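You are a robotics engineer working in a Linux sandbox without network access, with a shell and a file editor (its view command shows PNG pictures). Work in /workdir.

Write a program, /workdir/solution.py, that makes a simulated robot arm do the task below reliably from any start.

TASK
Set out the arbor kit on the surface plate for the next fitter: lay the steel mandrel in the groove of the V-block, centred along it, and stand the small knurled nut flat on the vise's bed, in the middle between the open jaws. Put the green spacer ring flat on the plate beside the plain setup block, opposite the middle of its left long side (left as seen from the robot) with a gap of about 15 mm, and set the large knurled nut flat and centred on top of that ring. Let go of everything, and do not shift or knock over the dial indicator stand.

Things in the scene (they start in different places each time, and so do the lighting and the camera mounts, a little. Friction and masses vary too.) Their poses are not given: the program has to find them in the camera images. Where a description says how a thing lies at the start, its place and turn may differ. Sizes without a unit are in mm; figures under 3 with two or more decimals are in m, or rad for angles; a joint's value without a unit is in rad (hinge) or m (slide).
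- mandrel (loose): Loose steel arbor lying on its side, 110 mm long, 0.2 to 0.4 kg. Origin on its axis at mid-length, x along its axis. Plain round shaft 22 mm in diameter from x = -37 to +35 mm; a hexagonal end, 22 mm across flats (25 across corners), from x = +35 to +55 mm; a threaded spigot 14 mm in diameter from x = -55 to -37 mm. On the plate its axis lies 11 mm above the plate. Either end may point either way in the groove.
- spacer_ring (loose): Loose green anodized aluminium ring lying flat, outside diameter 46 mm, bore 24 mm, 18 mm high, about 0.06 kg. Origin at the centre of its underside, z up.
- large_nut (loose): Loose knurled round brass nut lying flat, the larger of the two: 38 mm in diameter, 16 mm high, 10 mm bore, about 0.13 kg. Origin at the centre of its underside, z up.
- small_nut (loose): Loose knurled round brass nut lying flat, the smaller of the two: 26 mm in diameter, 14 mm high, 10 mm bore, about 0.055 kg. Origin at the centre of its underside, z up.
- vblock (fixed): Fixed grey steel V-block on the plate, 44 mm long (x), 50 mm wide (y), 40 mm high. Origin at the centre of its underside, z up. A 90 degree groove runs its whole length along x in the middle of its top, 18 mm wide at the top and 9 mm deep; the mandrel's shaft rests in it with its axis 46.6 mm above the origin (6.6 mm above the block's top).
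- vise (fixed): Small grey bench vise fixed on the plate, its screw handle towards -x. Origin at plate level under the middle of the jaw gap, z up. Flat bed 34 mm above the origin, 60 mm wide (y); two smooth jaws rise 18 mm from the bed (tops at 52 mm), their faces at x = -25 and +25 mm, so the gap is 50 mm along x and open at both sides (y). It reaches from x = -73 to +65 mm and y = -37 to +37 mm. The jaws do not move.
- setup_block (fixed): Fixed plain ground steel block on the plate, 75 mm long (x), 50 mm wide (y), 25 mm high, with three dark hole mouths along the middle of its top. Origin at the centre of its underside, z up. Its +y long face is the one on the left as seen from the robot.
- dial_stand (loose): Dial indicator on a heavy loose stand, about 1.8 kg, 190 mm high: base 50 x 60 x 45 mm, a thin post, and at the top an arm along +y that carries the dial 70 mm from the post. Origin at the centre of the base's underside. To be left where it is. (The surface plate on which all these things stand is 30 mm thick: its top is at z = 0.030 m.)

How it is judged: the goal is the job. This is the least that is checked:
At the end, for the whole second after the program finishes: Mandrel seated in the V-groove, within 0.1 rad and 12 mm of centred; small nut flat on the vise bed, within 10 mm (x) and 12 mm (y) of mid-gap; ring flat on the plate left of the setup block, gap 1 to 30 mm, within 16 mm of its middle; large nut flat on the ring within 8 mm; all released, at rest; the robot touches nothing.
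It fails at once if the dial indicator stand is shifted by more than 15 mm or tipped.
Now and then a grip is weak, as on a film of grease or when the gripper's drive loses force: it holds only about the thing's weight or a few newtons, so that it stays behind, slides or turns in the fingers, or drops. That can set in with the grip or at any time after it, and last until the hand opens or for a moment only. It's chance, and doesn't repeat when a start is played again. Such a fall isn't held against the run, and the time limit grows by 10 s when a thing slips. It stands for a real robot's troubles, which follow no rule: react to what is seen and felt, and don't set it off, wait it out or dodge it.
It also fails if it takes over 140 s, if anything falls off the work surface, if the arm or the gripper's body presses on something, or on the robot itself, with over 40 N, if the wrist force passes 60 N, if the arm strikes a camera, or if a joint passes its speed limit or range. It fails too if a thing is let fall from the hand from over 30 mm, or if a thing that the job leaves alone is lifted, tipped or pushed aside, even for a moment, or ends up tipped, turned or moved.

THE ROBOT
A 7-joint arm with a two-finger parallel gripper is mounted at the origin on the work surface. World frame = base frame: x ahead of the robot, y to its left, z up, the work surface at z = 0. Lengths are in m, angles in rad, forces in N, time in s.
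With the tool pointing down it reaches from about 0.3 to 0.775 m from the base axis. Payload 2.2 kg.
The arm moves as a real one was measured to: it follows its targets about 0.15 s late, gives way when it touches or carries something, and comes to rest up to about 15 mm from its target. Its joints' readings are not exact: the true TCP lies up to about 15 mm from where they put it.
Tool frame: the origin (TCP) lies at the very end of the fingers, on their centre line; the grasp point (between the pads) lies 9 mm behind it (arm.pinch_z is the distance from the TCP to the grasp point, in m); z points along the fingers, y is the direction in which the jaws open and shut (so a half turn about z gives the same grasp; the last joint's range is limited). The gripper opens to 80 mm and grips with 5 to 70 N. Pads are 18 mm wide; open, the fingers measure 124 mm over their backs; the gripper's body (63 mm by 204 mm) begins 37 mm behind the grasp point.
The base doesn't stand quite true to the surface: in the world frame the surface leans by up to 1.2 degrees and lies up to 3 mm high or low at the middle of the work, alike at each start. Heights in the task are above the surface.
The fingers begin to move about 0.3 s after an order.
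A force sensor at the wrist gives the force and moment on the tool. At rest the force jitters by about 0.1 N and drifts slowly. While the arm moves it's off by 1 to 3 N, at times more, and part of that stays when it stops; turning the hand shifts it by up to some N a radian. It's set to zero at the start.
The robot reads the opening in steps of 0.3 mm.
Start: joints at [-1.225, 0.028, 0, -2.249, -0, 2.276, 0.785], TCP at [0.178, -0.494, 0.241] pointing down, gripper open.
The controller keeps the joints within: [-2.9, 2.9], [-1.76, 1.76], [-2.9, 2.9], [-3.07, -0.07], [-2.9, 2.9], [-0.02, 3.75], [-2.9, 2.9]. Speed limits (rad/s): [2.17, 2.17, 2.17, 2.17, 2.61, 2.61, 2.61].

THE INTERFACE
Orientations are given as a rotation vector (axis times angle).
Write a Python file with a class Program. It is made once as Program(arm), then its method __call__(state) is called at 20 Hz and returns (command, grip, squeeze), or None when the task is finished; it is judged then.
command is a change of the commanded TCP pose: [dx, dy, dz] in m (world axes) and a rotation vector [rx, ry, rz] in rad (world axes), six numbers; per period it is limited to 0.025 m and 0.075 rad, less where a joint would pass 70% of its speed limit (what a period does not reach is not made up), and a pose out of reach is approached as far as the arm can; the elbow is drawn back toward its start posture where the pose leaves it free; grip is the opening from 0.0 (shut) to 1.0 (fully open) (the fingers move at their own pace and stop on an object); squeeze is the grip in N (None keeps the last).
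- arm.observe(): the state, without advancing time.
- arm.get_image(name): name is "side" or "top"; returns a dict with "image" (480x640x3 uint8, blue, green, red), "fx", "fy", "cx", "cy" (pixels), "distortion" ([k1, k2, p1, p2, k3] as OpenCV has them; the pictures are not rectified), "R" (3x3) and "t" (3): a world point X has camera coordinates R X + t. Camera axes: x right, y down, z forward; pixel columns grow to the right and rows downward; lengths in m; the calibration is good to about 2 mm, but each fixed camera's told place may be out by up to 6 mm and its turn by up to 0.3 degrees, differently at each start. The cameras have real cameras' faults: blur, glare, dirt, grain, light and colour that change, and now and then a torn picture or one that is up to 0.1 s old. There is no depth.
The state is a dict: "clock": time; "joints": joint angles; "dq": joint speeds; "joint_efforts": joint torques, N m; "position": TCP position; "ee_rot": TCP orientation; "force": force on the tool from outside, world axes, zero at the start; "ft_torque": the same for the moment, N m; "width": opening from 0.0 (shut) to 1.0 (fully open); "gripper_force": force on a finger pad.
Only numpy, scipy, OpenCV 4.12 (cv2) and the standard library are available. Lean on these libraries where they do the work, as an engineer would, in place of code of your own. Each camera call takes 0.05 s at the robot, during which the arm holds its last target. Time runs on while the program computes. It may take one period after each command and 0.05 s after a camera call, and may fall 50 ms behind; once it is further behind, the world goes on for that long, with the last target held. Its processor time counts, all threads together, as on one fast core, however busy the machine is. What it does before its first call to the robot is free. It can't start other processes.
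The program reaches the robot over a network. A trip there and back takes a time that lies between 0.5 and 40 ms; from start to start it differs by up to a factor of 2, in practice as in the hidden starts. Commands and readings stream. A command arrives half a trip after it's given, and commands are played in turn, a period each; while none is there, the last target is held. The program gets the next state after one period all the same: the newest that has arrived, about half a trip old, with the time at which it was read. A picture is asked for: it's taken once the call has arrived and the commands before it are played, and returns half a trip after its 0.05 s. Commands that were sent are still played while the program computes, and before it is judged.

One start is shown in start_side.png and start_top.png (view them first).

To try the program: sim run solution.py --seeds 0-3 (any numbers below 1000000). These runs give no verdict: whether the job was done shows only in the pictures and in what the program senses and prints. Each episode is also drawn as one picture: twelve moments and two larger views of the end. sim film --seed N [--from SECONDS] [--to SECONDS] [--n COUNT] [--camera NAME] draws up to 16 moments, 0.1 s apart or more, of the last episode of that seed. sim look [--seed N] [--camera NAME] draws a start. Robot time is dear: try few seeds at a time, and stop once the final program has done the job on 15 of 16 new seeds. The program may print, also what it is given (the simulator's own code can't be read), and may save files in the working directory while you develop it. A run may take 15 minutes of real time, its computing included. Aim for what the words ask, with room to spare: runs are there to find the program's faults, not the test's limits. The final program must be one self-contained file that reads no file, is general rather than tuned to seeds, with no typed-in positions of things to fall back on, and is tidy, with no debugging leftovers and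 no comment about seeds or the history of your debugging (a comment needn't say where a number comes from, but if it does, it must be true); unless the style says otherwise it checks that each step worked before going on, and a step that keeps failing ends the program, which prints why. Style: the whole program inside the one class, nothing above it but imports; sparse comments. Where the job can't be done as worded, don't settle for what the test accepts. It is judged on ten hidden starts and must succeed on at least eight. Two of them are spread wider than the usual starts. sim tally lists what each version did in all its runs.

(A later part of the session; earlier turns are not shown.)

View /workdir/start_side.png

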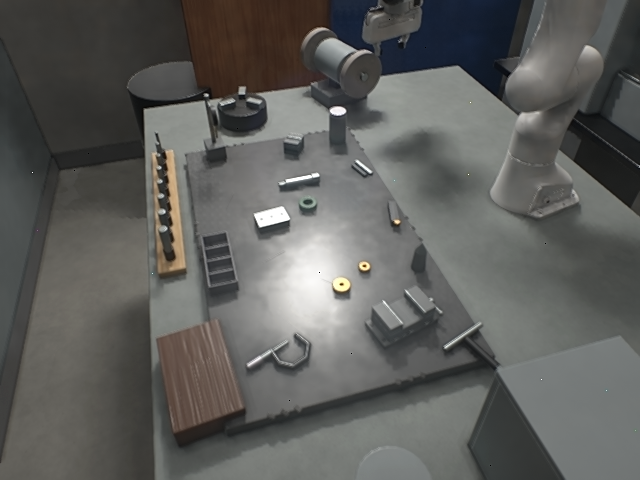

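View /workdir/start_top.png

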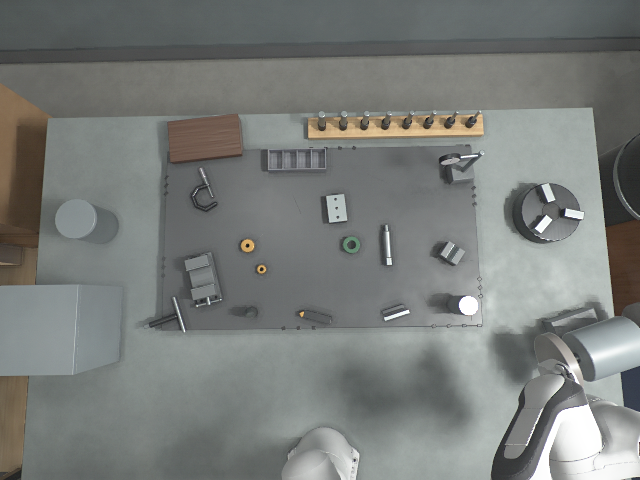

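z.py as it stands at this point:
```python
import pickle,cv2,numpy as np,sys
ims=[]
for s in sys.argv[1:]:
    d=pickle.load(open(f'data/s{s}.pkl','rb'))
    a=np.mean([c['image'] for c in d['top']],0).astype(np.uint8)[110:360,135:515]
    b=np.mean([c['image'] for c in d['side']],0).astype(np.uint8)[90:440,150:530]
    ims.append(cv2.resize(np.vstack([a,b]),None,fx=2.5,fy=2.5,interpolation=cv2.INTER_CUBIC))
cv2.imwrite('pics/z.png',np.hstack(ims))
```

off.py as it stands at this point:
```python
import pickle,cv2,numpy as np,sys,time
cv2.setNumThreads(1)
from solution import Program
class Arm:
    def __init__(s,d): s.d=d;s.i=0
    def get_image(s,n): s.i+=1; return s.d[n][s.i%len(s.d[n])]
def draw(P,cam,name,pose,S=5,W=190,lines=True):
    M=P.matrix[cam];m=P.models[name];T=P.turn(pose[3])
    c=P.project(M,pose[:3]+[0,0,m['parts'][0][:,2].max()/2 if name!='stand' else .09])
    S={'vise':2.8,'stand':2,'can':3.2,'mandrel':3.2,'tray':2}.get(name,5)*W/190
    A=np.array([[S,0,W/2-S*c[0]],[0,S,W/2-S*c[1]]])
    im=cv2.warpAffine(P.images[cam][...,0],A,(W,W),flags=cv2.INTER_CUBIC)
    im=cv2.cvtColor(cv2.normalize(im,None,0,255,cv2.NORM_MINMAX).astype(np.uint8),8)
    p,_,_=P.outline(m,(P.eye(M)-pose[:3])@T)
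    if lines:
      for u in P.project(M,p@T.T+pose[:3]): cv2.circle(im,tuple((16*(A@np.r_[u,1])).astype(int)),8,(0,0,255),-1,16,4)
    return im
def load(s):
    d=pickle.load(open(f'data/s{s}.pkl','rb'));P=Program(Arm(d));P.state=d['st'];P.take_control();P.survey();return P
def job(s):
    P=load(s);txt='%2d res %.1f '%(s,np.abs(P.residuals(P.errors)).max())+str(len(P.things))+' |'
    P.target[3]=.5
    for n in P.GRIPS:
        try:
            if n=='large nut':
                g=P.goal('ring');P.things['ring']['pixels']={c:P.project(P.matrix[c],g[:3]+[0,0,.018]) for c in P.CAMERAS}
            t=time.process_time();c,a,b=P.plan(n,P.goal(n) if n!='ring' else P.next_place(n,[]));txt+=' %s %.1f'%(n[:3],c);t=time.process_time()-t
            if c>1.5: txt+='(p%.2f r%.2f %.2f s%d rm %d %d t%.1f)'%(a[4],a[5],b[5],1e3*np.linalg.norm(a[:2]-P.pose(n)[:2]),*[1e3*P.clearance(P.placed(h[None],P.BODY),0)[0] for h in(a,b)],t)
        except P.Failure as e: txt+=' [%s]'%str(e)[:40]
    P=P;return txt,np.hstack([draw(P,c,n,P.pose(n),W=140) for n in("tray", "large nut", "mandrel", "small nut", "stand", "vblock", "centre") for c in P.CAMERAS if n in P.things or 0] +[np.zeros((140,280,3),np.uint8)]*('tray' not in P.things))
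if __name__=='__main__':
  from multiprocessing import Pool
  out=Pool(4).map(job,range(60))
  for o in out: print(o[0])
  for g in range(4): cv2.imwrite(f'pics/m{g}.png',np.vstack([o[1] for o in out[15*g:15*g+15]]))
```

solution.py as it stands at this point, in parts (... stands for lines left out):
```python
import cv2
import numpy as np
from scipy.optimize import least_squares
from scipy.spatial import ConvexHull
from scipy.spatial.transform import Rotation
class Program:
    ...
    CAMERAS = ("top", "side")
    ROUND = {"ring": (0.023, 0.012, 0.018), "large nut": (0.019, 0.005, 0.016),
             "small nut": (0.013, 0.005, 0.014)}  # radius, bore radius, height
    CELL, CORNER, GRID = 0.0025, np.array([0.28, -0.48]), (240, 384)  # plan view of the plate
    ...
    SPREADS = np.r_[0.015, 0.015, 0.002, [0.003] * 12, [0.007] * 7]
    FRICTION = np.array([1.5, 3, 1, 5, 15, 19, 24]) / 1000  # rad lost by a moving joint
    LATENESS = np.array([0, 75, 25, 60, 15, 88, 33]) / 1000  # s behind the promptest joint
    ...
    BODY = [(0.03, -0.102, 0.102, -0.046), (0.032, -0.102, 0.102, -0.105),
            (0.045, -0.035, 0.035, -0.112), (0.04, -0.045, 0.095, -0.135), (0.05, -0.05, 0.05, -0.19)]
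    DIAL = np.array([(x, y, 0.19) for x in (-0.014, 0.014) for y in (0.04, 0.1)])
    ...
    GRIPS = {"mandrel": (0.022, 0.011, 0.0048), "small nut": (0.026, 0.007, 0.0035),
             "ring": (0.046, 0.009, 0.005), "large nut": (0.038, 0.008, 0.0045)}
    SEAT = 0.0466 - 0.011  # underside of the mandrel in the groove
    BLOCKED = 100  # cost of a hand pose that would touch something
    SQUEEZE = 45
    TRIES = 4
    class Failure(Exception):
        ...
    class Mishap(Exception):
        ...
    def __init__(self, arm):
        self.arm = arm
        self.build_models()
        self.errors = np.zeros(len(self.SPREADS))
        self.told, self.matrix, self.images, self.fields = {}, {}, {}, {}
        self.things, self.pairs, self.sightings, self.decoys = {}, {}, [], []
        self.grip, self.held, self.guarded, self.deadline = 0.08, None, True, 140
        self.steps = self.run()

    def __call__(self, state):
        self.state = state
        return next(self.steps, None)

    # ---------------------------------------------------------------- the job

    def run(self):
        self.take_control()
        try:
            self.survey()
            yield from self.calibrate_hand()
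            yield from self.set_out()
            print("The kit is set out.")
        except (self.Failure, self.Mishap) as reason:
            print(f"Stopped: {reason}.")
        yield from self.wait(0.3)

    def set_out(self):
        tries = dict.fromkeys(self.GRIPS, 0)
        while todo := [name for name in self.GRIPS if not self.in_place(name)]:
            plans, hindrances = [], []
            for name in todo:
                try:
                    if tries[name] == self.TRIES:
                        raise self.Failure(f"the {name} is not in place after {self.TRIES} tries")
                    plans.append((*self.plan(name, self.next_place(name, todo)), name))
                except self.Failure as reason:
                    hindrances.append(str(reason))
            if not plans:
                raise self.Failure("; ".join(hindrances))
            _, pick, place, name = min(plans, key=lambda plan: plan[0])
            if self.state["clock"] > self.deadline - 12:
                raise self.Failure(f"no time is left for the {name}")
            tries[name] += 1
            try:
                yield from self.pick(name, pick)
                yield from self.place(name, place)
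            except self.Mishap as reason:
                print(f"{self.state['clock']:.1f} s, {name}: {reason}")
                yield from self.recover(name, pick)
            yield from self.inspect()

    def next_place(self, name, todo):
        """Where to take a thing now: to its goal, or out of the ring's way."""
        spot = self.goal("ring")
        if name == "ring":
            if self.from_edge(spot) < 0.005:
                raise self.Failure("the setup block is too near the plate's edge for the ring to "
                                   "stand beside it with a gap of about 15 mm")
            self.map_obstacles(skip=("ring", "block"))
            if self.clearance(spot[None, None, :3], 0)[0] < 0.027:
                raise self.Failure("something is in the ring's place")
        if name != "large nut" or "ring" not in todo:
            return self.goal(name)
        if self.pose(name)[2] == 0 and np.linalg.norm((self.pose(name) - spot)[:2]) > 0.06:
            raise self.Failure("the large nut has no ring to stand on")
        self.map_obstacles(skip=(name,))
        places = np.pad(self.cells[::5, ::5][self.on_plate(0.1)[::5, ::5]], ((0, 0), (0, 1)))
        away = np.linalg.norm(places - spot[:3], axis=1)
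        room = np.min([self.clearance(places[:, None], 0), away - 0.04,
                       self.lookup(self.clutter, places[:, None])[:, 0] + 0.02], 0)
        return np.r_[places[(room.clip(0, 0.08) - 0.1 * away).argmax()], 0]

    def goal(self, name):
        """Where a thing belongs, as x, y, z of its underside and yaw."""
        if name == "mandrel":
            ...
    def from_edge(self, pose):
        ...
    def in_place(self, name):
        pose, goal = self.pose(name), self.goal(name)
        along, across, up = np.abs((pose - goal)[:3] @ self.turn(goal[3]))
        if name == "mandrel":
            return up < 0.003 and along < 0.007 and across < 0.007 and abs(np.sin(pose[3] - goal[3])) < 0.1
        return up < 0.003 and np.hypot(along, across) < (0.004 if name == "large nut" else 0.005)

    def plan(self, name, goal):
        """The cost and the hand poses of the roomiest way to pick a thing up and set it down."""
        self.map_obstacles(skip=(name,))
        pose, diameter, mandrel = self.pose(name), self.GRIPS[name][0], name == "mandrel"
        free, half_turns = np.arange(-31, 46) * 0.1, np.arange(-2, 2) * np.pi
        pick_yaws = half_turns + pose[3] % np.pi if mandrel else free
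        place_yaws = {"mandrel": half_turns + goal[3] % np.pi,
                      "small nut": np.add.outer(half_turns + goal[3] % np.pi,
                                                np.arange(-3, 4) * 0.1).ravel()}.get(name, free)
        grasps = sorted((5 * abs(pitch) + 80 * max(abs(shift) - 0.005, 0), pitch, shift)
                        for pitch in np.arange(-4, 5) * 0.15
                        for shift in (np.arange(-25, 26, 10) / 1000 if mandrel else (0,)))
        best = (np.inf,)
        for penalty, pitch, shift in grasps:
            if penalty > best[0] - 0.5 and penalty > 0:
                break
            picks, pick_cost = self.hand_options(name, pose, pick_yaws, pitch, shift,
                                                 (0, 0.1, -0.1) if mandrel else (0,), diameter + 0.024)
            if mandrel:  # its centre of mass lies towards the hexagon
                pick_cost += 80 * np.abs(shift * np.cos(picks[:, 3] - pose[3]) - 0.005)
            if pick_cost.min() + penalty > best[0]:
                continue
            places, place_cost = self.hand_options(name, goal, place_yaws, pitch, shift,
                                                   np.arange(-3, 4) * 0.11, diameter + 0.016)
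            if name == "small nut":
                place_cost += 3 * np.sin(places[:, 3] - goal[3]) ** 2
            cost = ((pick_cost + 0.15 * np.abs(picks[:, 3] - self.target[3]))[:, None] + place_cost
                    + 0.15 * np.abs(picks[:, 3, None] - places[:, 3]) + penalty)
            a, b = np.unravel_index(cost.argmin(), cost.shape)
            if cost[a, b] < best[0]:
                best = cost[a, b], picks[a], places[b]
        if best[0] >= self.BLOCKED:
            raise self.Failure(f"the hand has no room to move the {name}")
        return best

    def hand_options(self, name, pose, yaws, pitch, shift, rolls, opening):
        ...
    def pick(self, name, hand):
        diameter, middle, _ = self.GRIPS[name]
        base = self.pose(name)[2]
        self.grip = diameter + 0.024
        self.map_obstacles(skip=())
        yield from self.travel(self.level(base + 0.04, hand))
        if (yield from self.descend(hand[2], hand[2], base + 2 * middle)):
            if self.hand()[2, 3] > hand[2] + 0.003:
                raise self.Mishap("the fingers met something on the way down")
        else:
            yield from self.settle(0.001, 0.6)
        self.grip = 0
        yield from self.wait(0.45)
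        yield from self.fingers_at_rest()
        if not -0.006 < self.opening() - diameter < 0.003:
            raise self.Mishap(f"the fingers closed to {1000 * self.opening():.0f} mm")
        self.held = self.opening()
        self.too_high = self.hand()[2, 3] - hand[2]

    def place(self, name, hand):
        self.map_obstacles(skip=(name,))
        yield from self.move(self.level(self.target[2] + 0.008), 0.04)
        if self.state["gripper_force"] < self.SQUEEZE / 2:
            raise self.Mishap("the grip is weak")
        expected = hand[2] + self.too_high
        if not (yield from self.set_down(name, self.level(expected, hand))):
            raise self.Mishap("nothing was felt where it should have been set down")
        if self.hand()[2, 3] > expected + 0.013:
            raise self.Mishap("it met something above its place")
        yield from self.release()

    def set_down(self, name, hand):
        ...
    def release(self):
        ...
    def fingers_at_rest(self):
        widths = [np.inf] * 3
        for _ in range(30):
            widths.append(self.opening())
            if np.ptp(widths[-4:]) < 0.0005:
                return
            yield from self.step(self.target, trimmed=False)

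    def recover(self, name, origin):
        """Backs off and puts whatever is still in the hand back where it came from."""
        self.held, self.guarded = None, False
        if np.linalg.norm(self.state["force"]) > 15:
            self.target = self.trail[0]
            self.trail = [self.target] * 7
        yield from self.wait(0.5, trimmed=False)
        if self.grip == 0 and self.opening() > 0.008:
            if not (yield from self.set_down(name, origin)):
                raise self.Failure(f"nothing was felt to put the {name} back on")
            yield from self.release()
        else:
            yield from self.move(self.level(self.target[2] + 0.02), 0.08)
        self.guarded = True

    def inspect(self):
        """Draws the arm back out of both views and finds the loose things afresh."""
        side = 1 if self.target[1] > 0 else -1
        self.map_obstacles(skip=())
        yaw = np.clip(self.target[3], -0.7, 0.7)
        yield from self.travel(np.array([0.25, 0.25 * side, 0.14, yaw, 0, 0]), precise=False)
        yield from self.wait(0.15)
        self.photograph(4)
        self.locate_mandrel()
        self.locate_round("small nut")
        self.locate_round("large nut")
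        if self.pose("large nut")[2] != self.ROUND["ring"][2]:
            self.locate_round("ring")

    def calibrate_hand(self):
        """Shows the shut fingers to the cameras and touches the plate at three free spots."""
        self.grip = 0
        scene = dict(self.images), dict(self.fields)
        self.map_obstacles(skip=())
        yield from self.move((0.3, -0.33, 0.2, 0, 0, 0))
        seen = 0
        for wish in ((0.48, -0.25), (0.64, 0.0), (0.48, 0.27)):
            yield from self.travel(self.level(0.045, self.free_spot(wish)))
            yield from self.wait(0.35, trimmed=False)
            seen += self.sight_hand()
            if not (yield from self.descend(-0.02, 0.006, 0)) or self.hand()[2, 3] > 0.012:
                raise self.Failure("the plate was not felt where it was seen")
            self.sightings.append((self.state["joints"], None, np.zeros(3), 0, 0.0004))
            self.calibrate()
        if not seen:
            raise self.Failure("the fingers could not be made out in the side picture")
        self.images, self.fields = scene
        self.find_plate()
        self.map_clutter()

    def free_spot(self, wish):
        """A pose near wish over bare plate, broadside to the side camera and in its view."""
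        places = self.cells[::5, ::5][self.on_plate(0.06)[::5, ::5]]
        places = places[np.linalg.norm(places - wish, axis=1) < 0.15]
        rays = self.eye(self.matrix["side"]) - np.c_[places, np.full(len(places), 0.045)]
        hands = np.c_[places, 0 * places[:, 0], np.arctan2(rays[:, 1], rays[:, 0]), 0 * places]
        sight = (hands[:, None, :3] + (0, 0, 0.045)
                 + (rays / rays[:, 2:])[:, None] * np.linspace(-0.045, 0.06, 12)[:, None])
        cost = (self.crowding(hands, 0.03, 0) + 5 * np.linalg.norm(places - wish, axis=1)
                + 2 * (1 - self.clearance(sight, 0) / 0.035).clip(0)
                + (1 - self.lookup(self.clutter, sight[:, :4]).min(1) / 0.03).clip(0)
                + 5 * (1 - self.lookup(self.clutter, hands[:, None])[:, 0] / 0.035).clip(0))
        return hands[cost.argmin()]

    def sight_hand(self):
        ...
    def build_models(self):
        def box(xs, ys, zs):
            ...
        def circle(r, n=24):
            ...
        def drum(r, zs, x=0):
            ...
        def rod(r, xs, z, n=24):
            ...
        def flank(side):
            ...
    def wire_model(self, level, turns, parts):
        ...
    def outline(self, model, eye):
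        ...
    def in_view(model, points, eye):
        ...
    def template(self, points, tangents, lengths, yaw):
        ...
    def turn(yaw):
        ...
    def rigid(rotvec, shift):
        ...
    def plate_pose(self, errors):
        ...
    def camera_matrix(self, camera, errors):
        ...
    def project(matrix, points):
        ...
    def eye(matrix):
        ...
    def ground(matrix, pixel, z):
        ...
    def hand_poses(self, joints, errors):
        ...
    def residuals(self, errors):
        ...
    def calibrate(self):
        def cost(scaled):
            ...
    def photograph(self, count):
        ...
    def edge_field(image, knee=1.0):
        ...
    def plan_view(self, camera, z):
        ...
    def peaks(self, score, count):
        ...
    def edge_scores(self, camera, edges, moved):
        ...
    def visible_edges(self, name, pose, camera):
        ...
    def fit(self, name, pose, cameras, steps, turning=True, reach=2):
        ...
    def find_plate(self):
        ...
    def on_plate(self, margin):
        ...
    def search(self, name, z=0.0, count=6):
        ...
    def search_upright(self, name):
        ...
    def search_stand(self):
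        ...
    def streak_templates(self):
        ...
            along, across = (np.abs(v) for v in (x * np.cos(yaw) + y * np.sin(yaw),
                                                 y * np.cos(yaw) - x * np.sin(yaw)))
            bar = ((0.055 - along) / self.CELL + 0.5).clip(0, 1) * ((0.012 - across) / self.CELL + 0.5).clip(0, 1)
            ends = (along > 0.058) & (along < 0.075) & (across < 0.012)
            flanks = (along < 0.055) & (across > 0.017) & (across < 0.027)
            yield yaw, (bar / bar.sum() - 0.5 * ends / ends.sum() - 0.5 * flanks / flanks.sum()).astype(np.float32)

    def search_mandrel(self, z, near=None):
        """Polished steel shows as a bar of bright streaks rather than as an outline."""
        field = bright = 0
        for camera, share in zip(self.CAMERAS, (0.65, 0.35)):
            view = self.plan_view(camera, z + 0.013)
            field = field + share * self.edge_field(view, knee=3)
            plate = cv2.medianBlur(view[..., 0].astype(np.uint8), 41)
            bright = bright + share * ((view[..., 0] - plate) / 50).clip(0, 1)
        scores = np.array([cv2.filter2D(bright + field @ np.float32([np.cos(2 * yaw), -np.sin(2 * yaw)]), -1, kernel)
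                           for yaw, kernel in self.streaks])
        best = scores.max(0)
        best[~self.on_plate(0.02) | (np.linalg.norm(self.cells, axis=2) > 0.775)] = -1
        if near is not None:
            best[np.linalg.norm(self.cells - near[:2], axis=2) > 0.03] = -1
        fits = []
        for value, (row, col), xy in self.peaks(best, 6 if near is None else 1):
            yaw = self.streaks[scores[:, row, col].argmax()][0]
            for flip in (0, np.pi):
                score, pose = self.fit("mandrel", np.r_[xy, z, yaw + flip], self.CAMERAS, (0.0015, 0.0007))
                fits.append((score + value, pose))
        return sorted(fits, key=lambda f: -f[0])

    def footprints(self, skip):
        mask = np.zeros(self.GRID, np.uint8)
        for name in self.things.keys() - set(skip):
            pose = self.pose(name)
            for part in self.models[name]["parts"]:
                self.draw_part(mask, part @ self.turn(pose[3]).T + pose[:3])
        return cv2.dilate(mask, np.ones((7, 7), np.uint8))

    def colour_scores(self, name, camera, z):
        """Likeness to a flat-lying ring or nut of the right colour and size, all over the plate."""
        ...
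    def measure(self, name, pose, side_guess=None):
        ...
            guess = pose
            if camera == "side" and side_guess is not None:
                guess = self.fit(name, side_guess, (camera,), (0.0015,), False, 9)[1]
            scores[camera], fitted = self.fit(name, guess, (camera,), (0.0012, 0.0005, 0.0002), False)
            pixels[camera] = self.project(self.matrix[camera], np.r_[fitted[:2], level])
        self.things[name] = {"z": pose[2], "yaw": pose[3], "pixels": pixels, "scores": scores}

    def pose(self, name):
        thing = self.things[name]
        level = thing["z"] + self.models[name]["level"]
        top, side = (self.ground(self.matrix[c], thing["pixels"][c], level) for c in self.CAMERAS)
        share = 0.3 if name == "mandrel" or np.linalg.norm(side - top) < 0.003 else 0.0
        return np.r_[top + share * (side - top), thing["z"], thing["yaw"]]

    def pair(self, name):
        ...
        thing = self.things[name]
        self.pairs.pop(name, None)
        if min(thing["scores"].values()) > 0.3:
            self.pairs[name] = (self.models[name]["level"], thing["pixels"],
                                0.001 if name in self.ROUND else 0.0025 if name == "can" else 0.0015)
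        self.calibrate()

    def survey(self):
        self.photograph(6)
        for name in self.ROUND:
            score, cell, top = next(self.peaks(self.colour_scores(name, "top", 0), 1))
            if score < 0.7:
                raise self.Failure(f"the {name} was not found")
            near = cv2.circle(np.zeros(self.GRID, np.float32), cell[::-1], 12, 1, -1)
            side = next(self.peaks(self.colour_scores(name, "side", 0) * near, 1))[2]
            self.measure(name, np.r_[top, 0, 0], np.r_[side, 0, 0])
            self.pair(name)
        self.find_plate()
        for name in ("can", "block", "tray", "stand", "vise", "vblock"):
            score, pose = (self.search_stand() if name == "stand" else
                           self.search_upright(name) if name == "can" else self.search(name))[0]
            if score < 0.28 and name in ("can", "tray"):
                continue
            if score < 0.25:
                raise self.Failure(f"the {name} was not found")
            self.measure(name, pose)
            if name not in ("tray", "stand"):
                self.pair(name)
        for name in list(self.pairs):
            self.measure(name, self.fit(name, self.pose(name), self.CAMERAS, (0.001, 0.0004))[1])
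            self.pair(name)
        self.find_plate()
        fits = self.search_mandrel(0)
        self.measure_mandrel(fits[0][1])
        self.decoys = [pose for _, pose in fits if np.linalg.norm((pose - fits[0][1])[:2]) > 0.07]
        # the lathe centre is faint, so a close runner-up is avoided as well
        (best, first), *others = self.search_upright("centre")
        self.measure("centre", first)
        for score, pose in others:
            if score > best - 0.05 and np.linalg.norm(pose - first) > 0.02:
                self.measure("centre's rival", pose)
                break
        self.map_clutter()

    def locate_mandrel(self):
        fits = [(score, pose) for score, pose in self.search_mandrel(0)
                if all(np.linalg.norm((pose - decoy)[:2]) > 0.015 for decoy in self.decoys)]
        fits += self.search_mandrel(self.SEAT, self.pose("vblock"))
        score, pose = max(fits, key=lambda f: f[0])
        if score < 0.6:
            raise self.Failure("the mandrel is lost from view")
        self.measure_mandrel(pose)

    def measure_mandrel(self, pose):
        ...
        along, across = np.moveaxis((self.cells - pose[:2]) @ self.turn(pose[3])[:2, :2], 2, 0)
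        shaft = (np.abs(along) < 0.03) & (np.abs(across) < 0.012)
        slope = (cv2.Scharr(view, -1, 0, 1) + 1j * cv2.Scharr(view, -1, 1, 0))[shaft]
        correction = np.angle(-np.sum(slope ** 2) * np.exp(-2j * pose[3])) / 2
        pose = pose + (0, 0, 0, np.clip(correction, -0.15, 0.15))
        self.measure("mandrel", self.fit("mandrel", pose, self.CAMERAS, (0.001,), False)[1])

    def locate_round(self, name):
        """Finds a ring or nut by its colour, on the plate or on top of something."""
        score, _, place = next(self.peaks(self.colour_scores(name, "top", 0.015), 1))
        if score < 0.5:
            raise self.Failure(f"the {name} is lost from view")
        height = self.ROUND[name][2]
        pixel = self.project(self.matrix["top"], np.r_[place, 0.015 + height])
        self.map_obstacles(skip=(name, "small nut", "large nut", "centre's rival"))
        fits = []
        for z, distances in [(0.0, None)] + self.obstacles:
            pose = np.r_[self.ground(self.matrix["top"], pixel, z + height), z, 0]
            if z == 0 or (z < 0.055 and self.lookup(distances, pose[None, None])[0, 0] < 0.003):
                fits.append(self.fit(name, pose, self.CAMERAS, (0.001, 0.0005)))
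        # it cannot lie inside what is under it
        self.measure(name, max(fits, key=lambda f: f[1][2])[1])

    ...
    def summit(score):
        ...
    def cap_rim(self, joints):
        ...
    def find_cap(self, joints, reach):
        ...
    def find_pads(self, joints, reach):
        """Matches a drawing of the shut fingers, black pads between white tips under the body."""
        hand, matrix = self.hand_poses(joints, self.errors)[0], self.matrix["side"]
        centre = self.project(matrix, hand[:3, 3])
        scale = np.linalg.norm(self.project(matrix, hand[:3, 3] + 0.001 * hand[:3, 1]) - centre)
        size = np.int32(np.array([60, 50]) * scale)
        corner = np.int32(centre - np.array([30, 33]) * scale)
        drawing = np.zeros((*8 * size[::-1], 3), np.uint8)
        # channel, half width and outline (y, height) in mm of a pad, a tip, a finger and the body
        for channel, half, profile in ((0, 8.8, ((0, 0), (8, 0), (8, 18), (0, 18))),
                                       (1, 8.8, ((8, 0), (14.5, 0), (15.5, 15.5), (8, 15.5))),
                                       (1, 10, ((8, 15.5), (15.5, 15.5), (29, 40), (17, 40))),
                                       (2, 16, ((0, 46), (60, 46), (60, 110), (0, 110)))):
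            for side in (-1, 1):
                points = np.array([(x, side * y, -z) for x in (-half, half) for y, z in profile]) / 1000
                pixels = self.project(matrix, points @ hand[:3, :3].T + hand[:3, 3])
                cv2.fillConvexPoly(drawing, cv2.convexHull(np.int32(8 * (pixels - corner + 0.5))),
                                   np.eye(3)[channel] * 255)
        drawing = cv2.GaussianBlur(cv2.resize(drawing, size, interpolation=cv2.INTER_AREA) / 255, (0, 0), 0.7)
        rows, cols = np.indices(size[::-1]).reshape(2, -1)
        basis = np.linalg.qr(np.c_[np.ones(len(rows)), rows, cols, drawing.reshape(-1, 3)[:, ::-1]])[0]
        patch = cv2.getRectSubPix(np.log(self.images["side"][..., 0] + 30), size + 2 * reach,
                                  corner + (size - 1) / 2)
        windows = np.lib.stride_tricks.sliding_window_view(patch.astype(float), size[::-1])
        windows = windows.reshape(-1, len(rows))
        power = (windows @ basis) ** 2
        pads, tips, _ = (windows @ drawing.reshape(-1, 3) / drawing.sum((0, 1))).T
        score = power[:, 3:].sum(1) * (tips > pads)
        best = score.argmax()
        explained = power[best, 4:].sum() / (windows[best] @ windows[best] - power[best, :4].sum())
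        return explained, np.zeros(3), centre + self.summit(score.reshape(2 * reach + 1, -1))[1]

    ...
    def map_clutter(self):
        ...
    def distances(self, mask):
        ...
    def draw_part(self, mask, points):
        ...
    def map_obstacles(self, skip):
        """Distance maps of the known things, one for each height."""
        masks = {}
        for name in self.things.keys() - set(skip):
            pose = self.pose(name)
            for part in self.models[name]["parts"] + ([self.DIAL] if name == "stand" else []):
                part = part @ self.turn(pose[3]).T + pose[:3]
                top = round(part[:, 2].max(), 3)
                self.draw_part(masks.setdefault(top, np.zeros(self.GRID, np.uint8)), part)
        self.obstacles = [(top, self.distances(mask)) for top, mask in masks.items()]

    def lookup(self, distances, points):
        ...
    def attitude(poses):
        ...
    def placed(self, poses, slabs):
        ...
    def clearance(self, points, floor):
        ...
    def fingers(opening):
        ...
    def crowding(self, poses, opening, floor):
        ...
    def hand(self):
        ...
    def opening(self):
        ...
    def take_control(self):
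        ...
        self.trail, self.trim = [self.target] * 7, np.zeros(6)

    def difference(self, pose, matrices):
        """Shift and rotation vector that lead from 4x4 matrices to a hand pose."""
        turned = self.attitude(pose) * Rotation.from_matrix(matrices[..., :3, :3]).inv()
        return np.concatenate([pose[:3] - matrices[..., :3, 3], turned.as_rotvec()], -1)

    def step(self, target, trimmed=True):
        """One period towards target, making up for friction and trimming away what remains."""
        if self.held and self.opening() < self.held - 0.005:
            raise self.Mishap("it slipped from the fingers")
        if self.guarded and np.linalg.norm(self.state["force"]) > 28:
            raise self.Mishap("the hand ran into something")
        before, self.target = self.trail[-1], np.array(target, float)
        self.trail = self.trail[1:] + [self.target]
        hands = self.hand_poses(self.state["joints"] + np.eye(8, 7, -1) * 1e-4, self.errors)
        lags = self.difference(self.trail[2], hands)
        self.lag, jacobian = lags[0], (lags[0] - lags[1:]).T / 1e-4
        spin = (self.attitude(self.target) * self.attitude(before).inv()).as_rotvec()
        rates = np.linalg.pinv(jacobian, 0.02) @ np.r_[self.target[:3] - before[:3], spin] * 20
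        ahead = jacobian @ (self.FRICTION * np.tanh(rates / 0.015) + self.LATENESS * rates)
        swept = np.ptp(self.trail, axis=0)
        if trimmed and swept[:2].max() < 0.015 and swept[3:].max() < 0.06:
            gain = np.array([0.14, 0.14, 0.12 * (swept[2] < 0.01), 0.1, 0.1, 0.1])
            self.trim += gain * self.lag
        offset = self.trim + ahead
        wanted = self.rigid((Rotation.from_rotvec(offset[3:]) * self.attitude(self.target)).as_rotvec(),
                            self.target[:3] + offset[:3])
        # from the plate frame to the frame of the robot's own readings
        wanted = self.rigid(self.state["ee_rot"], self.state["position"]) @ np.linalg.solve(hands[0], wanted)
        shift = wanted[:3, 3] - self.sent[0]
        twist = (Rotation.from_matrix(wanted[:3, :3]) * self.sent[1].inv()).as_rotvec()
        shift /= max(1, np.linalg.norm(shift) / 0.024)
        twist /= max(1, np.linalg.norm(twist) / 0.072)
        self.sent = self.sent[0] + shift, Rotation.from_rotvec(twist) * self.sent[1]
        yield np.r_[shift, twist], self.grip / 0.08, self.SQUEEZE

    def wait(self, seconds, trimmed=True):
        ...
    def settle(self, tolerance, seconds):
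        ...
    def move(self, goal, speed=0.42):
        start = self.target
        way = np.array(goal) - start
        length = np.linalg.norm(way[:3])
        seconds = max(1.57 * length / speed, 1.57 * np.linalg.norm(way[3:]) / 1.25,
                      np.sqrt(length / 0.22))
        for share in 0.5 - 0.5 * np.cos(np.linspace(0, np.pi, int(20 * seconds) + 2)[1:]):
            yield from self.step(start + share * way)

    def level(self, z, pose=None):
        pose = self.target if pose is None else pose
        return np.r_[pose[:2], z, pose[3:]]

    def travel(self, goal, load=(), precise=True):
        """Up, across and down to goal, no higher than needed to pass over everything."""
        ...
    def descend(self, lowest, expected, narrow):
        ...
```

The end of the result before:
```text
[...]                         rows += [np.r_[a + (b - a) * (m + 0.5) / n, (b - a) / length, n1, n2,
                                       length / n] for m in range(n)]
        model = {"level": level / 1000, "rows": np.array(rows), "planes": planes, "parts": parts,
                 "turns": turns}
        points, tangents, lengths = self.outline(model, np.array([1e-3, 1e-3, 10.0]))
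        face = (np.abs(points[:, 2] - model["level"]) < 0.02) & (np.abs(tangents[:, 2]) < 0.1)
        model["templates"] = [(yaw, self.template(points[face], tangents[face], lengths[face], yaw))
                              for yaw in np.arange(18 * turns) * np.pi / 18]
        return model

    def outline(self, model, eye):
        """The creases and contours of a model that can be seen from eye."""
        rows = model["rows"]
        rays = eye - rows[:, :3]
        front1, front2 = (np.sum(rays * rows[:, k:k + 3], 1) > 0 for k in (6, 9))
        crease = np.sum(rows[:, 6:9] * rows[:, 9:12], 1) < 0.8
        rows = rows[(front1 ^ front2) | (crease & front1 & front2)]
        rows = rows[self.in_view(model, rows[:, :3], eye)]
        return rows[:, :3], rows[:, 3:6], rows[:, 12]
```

```bash
cd /workdir; python3 - <<'E'
exec(open('ed.py').read())
# mandrel measurement
between("            for flip in (0, np.pi):\n                score, pose = self.fit(\"mandrel\"","    def footprints(",'''            score, pose = self.align_mandrel(np.r_[xy, z, yaw], groove)
            fits.append((score + value, pose))
        return sorted(fits, key=lambda f: -f[0])

    def align_mandrel(self, pose, groove):
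        """Takes its direction from its highlights and its place lengthwise from its outline."""
        shaft = np.moveaxis(np.mgrid[-30:31, -12:13, 15:16][..., 0], 0, 2) / 1000
        pixels = self.project(self.matrix["top"], shaft @ self.turn(pose[3]).T + pose[:3])
        patch = cv2.remap(self.images["top"][..., 0], np.float32(pixels), None, cv2.INTER_CUBIC)
        along, across = np.gradient(cv2.GaussianBlur(patch, (0, 0), 1.5))
        pose[3] += np.clip(np.angle(-np.sum((along + 1j * across) ** 2)) / 2, -0.12, 0.12)
        sideways = range(-3, 4)
        if groove is not None and abs(np.sin(pose[3] - groove[3])) < 0.12:
            normal = self.turn(groove[3])[:, 1]
            off = (pose - groove)[:3] @ normal
            if abs(off) < 0.008:  # a shaft that lies over the groove can only be in it
                pose, sideways = np.r_[pose[:3] - off * normal, groove[3]], (0,)
        fits = []
        for yaw in (pose[3], pose[3] + np.pi):
            turn, total = self.turn(yaw), 0
            shifts = np.array([(x, y, 0) for x in range(-9, 10) for y in sideways]) @ turn.T / 1000
            for camera in self.CAMERAS:
                (points, tangents, lengths), share = self.visible_edges(
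                    "mandrel", np.r_[pose[:3], yaw], camera)
                points = points @ turn.T + pose[:3]
                total = total + share / 2 * self.edge_scores(
                    camera, (points, tangents @ turn.T, lengths), points + shifts[:, None])
            fits.append((total.max(), np.r_[pose[:3] + shifts[total.argmax()], yaw]))
        return max(fits, key=lambda f: f[0])

''')
s=s.replace("def search_mandrel(self, z, near=None):","def search_mandrel(self, z, groove=None):").replace("if near is not None:\n            best[np.linalg.norm(self.cells - near[:2]","if groove is not None:\n            best[np.linalg.norm(self.cells - groove[:2]").replace("6 if near is None else 1","6 if groove is None else 2")
rep("self.measure_mandrel(fits[0][1])",'self.note("mandrel", fits[0][1])')
between("        self.measure_mandrel(pose)\n","    def locate_round(",'''        if pose[2] == 0:  # after a fall it may lean on a fixture
            self.map_obstacles(skip=self.things.keys() - {"vblock", "vise", "block"})
            axis = pose[:3] + np.linspace(-0.048, 0.048, 13)[:, None] * self.turn(pose[3])[:, 0]
            pose[2] = 0.4 * max([top for top, distances in self.obstacles
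                                 if self.lookup(distances, axis[None]).min() == 0], default=0)
        self.note("mandrel", pose)

''')
between("        fits = []\n        for z, distances in [(0.0, None)]","    # ------",'''        fits = []
        for z in [0.0] + [top for top, _ in self.obstacles if top < 0.055]:
            pose = np.r_[self.ground(self.matrix["top"], pixel, z + height), z, 0]
            under = [top for top, distances in self.obstacles
                     if self.lookup(distances, pose[None, None])[0, 0] < 0.002]
            score, pose = self.fit(name, pose, self.CAMERAS, (0.001, 0.0005))
            fits.append((score + (max(under, default=0.0) == z), pose))
        self.measure(name, max(fits, key=lambda f: f[0])[1])

''')
rep('''skip=(name, "small nut", "large nut", "centre's rival"))''','''skip=self.things.keys() - ({"vblock", "vise", "block", "ring"} - {name}))''')
rep('''    def pose(self, name):''','''    def note(self, name, pose):
        point = pose[:3] + (0, 0, self.models[name]["level"])
        self.things[name] = {"z": pose[2], "yaw": pose[3],
                             "pixels": {c: self.project(self.matrix[c], point) for c in self.CAMERAS}}

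    def pose(self, name):''')
rep('0.3 if name == "mandrel" or np.linalg','0.3 if np.linalg')
rep("up < 0.003 and along < 0.007 and across < 0.007 and abs(np.sin(pose[3] - goal[3])) < 0.1","up < 0.003 and along < 0.0075 and across < 0.003 and abs(np.sin(pose[3] - goal[3])) < 0.05")
# job
between("    def run(self)","    def set_out(",'''    def run(self):
        self.take_control()
        try:
            self.look(self.survey)
            yield from self.calibrate_hand()
            yield from self.set_out()
            print("The kit is set out.")
        except (self.Failure, self.Mishap) as reason:
            print(f"Stopped: {reason}.")
        self.held, self.guarded = None, False
        yield from self.wait(0.3)

    def look(self, reading):
        """Reads fresh pictures, again if something cannot be made out."""
        for left in (2, 1, 0):
            self.photograph(5)
            try:
                return reading()
            except self.Failure:
                if not left:
                    raise

''')
rep("    def survey(self):\n        self.photograph(6)\n","    def survey(self):\n        self.things, self.pairs, self.errors = {}, {}, 0 * self.errors\n        self.calibrate()\n")
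between("                yield from self.recover(name, pick)","    def next_place(",'''                if (yield from self.recover(name, pick)) and tries[name] % 2:
                    continue
            yield from self.inspect()

''')
between("        if name != \"large nut\" or \"ring\" not in todo:","        self.map_obstacles(skip=(name,))\n        places",'''        pose = self.pose(name)
        if name == "large nut" and "ring" in todo:
            if pose[2] == 0 and np.linalg.norm((pose - spot)[:2]) > 0.06:
                raise self.Failure("the large nut has no ring to stand on")
        elif name != "mandrel" or pose[2] in (0, self.SEAT):
            return self.goal(name)
''')
rep('''        """Where to take a thing now: to its goal, or out of the ring's way."""''','''        """A thing's goal, or a free spot for a nut in the ring's way or a leaning mandrel."""''')
between("        away = np.linalg.norm(places - spot","    def goal(",'''        room = np.min([self.clearance(places[:, None], 0),
                       np.linalg.norm(places - spot[:3], axis=1) - 0.04,
                       self.lookup(self.clutter, places[:, None])[:, 0] + 0.02], 0)
        merit = room.clip(0, 0.09) - 0.1 * np.linalg.norm(places - pose[:3], axis=1)
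        return np.r_[places[merit.argmax()], pose[3]]

''')
rep("self.held = self.opening()\n","self.held, self.origin = self.opening(), hand\n")
between("        yield from self.move(self.level(self.target[2] + 0.008), 0.04)","        expected = hand[2]","        yield from self.move(self.level(self.target[2] + 0.006), 0.04)\n")
rep("        if self.hand()[2, 3] > expected + 0.013:","        leaning = name == \"mandrel\" and self.pose(name)[2] not in (0, self.SEAT)\n        if self.hand()[2, 3] > expected + 0.013 and not leaning:")
between("    def recover(","    def calibrate_hand(",'''    def recover(self, name, origin):
        """Backs off, puts back whatever is still in the hand and says if there was anything."""
        self.held, self.guarded = None, False
        if np.linalg.norm(self.state["force"]) > 15:
            self.target = self.trail[0]
            self.trail = [self.target] * 7
        yield from self.wait(0.4, trimmed=False)
        holding = self.grip == 0 and self.opening() > 0.008
        if holding:
            if not (yield from self.set_down(name, origin)):
                raise self.Failure(f"nothing was felt to put the {name} back on")
            holding = abs(self.opening() - self.GRIPS[name][0]) < 0.006
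            yield from self.release()
        else:
            yield from self.move(self.level(self.target[2] + 0.02), 0.08)
        self.guarded = True
        return holding

    def inspect(self):
        """Draws the arm back out of both views and finds the loose things afresh."""
        side = 1 if self.target[1] > 0 else -1
        self.map_obstacles(skip=())
        yaw = np.clip(self.target[3], -0.7, 0.7)
        yield from self.travel(np.array([0.25, 0.25 * side, 0.14, yaw, 0, 0]), precise=False)
        yield from self.wait(0.15)
        self.look(self.locate_kit)

''')
rep("    def locate_mandrel(self):",'''    def locate_kit(self):
        self.locate_mandrel()
        self.locate_round("small nut")
        self.locate_round("large nut")
        if self.pose("large nut")[2] != self.ROUND["ring"][2]:
            self.locate_round("ring")

    def locate_mandrel(self):''')
between("        if self.held and self.opening()","        before, self.target","        self.watch()\n")
rep("    def step(self, target",'''    def watch(self):
        if self.held and self.opening() < self.held - 0.005:
            self.deadline += 10
            raise self.Mishap("it slipped from the fingers")
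        if (self.held and self.state["gripper_force"] < self.SQUEEZE / 3
                and np.linalg.norm((self.target - self.origin)[:2]) < 0.005):
            raise self.Mishap("the grip is weak")
        pressed, self.pressed = self.pressed, np.linalg.norm(self.state["force"]) > 24
        if self.guarded and pressed and self.pressed:
            raise self.Mishap("the hand ran into something")

    def step(self, target''')
rep("        self.grip, self.held, self.guarded, self.deadline = 0.08, None, True, 140\n","        self.grip, self.held, self.origin, self.too_high = 0.08, None, None, 0\n        self.guarded, self.pressed, self.deadline = True, False, 140\n")
rep("        ahead = jacobian @","        self.haste = np.abs(rates).max() / self.JOINT_SPEED\n        ahead = jacobian @")
rep("    TRIES = 4\n","    JOINT_SPEED = 1.2\n    TRIES = 6\n")
between("        for share in 0.5 - 0.5 * np.cos(np.linspace(0, np.pi, int(20","    def level(",'''        done, pace = 0, 1
        while done < 1:
            done = min(done + pace / 20 / max(seconds, 0.05), 1)
            yield from self.step(start + way * (1 - np.cos(np.pi * done)) / 2)
            pace = np.clip(pace / max(self.haste, 0.8) ** 0.7, 0.2, 1)

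''')
rep("                + 2 * (1 - self.clearance(sight, 0)","                + 10 * (1 - self.clearance(self.placed(hands, self.BODY[:1] + self.fingers(0)), 0.03) / 0.04).clip(0)\n                + 2 * (1 - self.clearance(sight, 0)")
rep("        return explained, np.zeros(3), centre +","        # the rounded tips draw the match a little up the fingers\n        return explained, np.array([0, 0, -0.0035]), centre +")
rep("self.trim += gain * self.lag","self.trim += gain * self.lag.clip(-self.TRIM_LIMIT, self.TRIM_LIMIT)")
rep("    JOINT_SPEED =","    TRIM_LIMIT = np.array([0.02, 0.02, 0.004, 0.1, 0.1, 0.1])\n    JOINT_SPEED =")
save()
E
sed -i 's/P.take_control();P.survey()/P.take_control();P.look(P.survey)/' off.py
cat > man.py <<'E'
from off import *
def job(a):
    if isinstance(a,int): P=load(a)
    else:
        d=pickle.load(open(f'data/r{a[0]}.pkl','rb'));P=Program(None);P.errors,P.told,P.things,P.plate,P.decoys=d['errors'],d['told'],d['things'],d['plate'],d['decoys']
        P.matrix={c:P.camera_matrix(c,P.errors) for c in P.CAMERAS};P.images={c:v.astype(np.float32) for c,v in d['looks'][a[1]][1].items()};P.fields={c:P.edge_field(v) for c,v in P.images.items()}
        P.locate_kit();print(a,((P.pose('mandrel')-P.goal('mandrel'))[:3]@P.turn(P.goal('mandrel')[3])*1e3).round(1),P.pose('mandrel')[2],[P.in_place(n) for n in P.GRIPS])
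    p=P.pose('mandrel');r=[]
    for c in P.CAMERAS:
        g=np.moveaxis(np.mgrid[-75:75:.5,-22:22:.5,11:12][...,0],0,2)/1000
        im=cv2.remap(P.images[c][...,0],np.float32(P.project(P.matrix[c],g@P.turn(p[3]).T+p[:3])),None,cv2.INTER_CUBIC).T
        im=cv2.cvtColor(cv2.normalize(im,None,0,255,32).astype(np.uint8),8)
        for x in(-55,-37,35,55): cv2.line(im,(150+2*x,0),(150+2*x,14),(0,0,255));cv2.line(im,(150+2*x,74),(150+2*x,88),(0,0,255))
        for y in(22,66): cv2.line(im,(0,y),(25,y),(0,0,255));cv2.line(im,(275,y),(300,y),(0,0,255))
        r.append(im)
    r=np.vstack(r);cv2.putText(r,str(a),(100,14),0,.5,(0,255,255));return r
from multiprocessing import Pool
o=Pool(4).map(job,list(range(60))+[(3,-4),(3,-3),(3,-2),(3,-1),(4,-1),(5,6),(5,7),(7,9),(7,10),(8,-1)])
cv2.imwrite('pics/z.png',np.vstack([np.hstack(o[i:i+7]) for i in range(0,70,7)]))
E
export OMP_NUM_THREADS=1 OPENBLAS_NUM_THREADS=1; python3 man.py
```

View /workdir/pics/z.png

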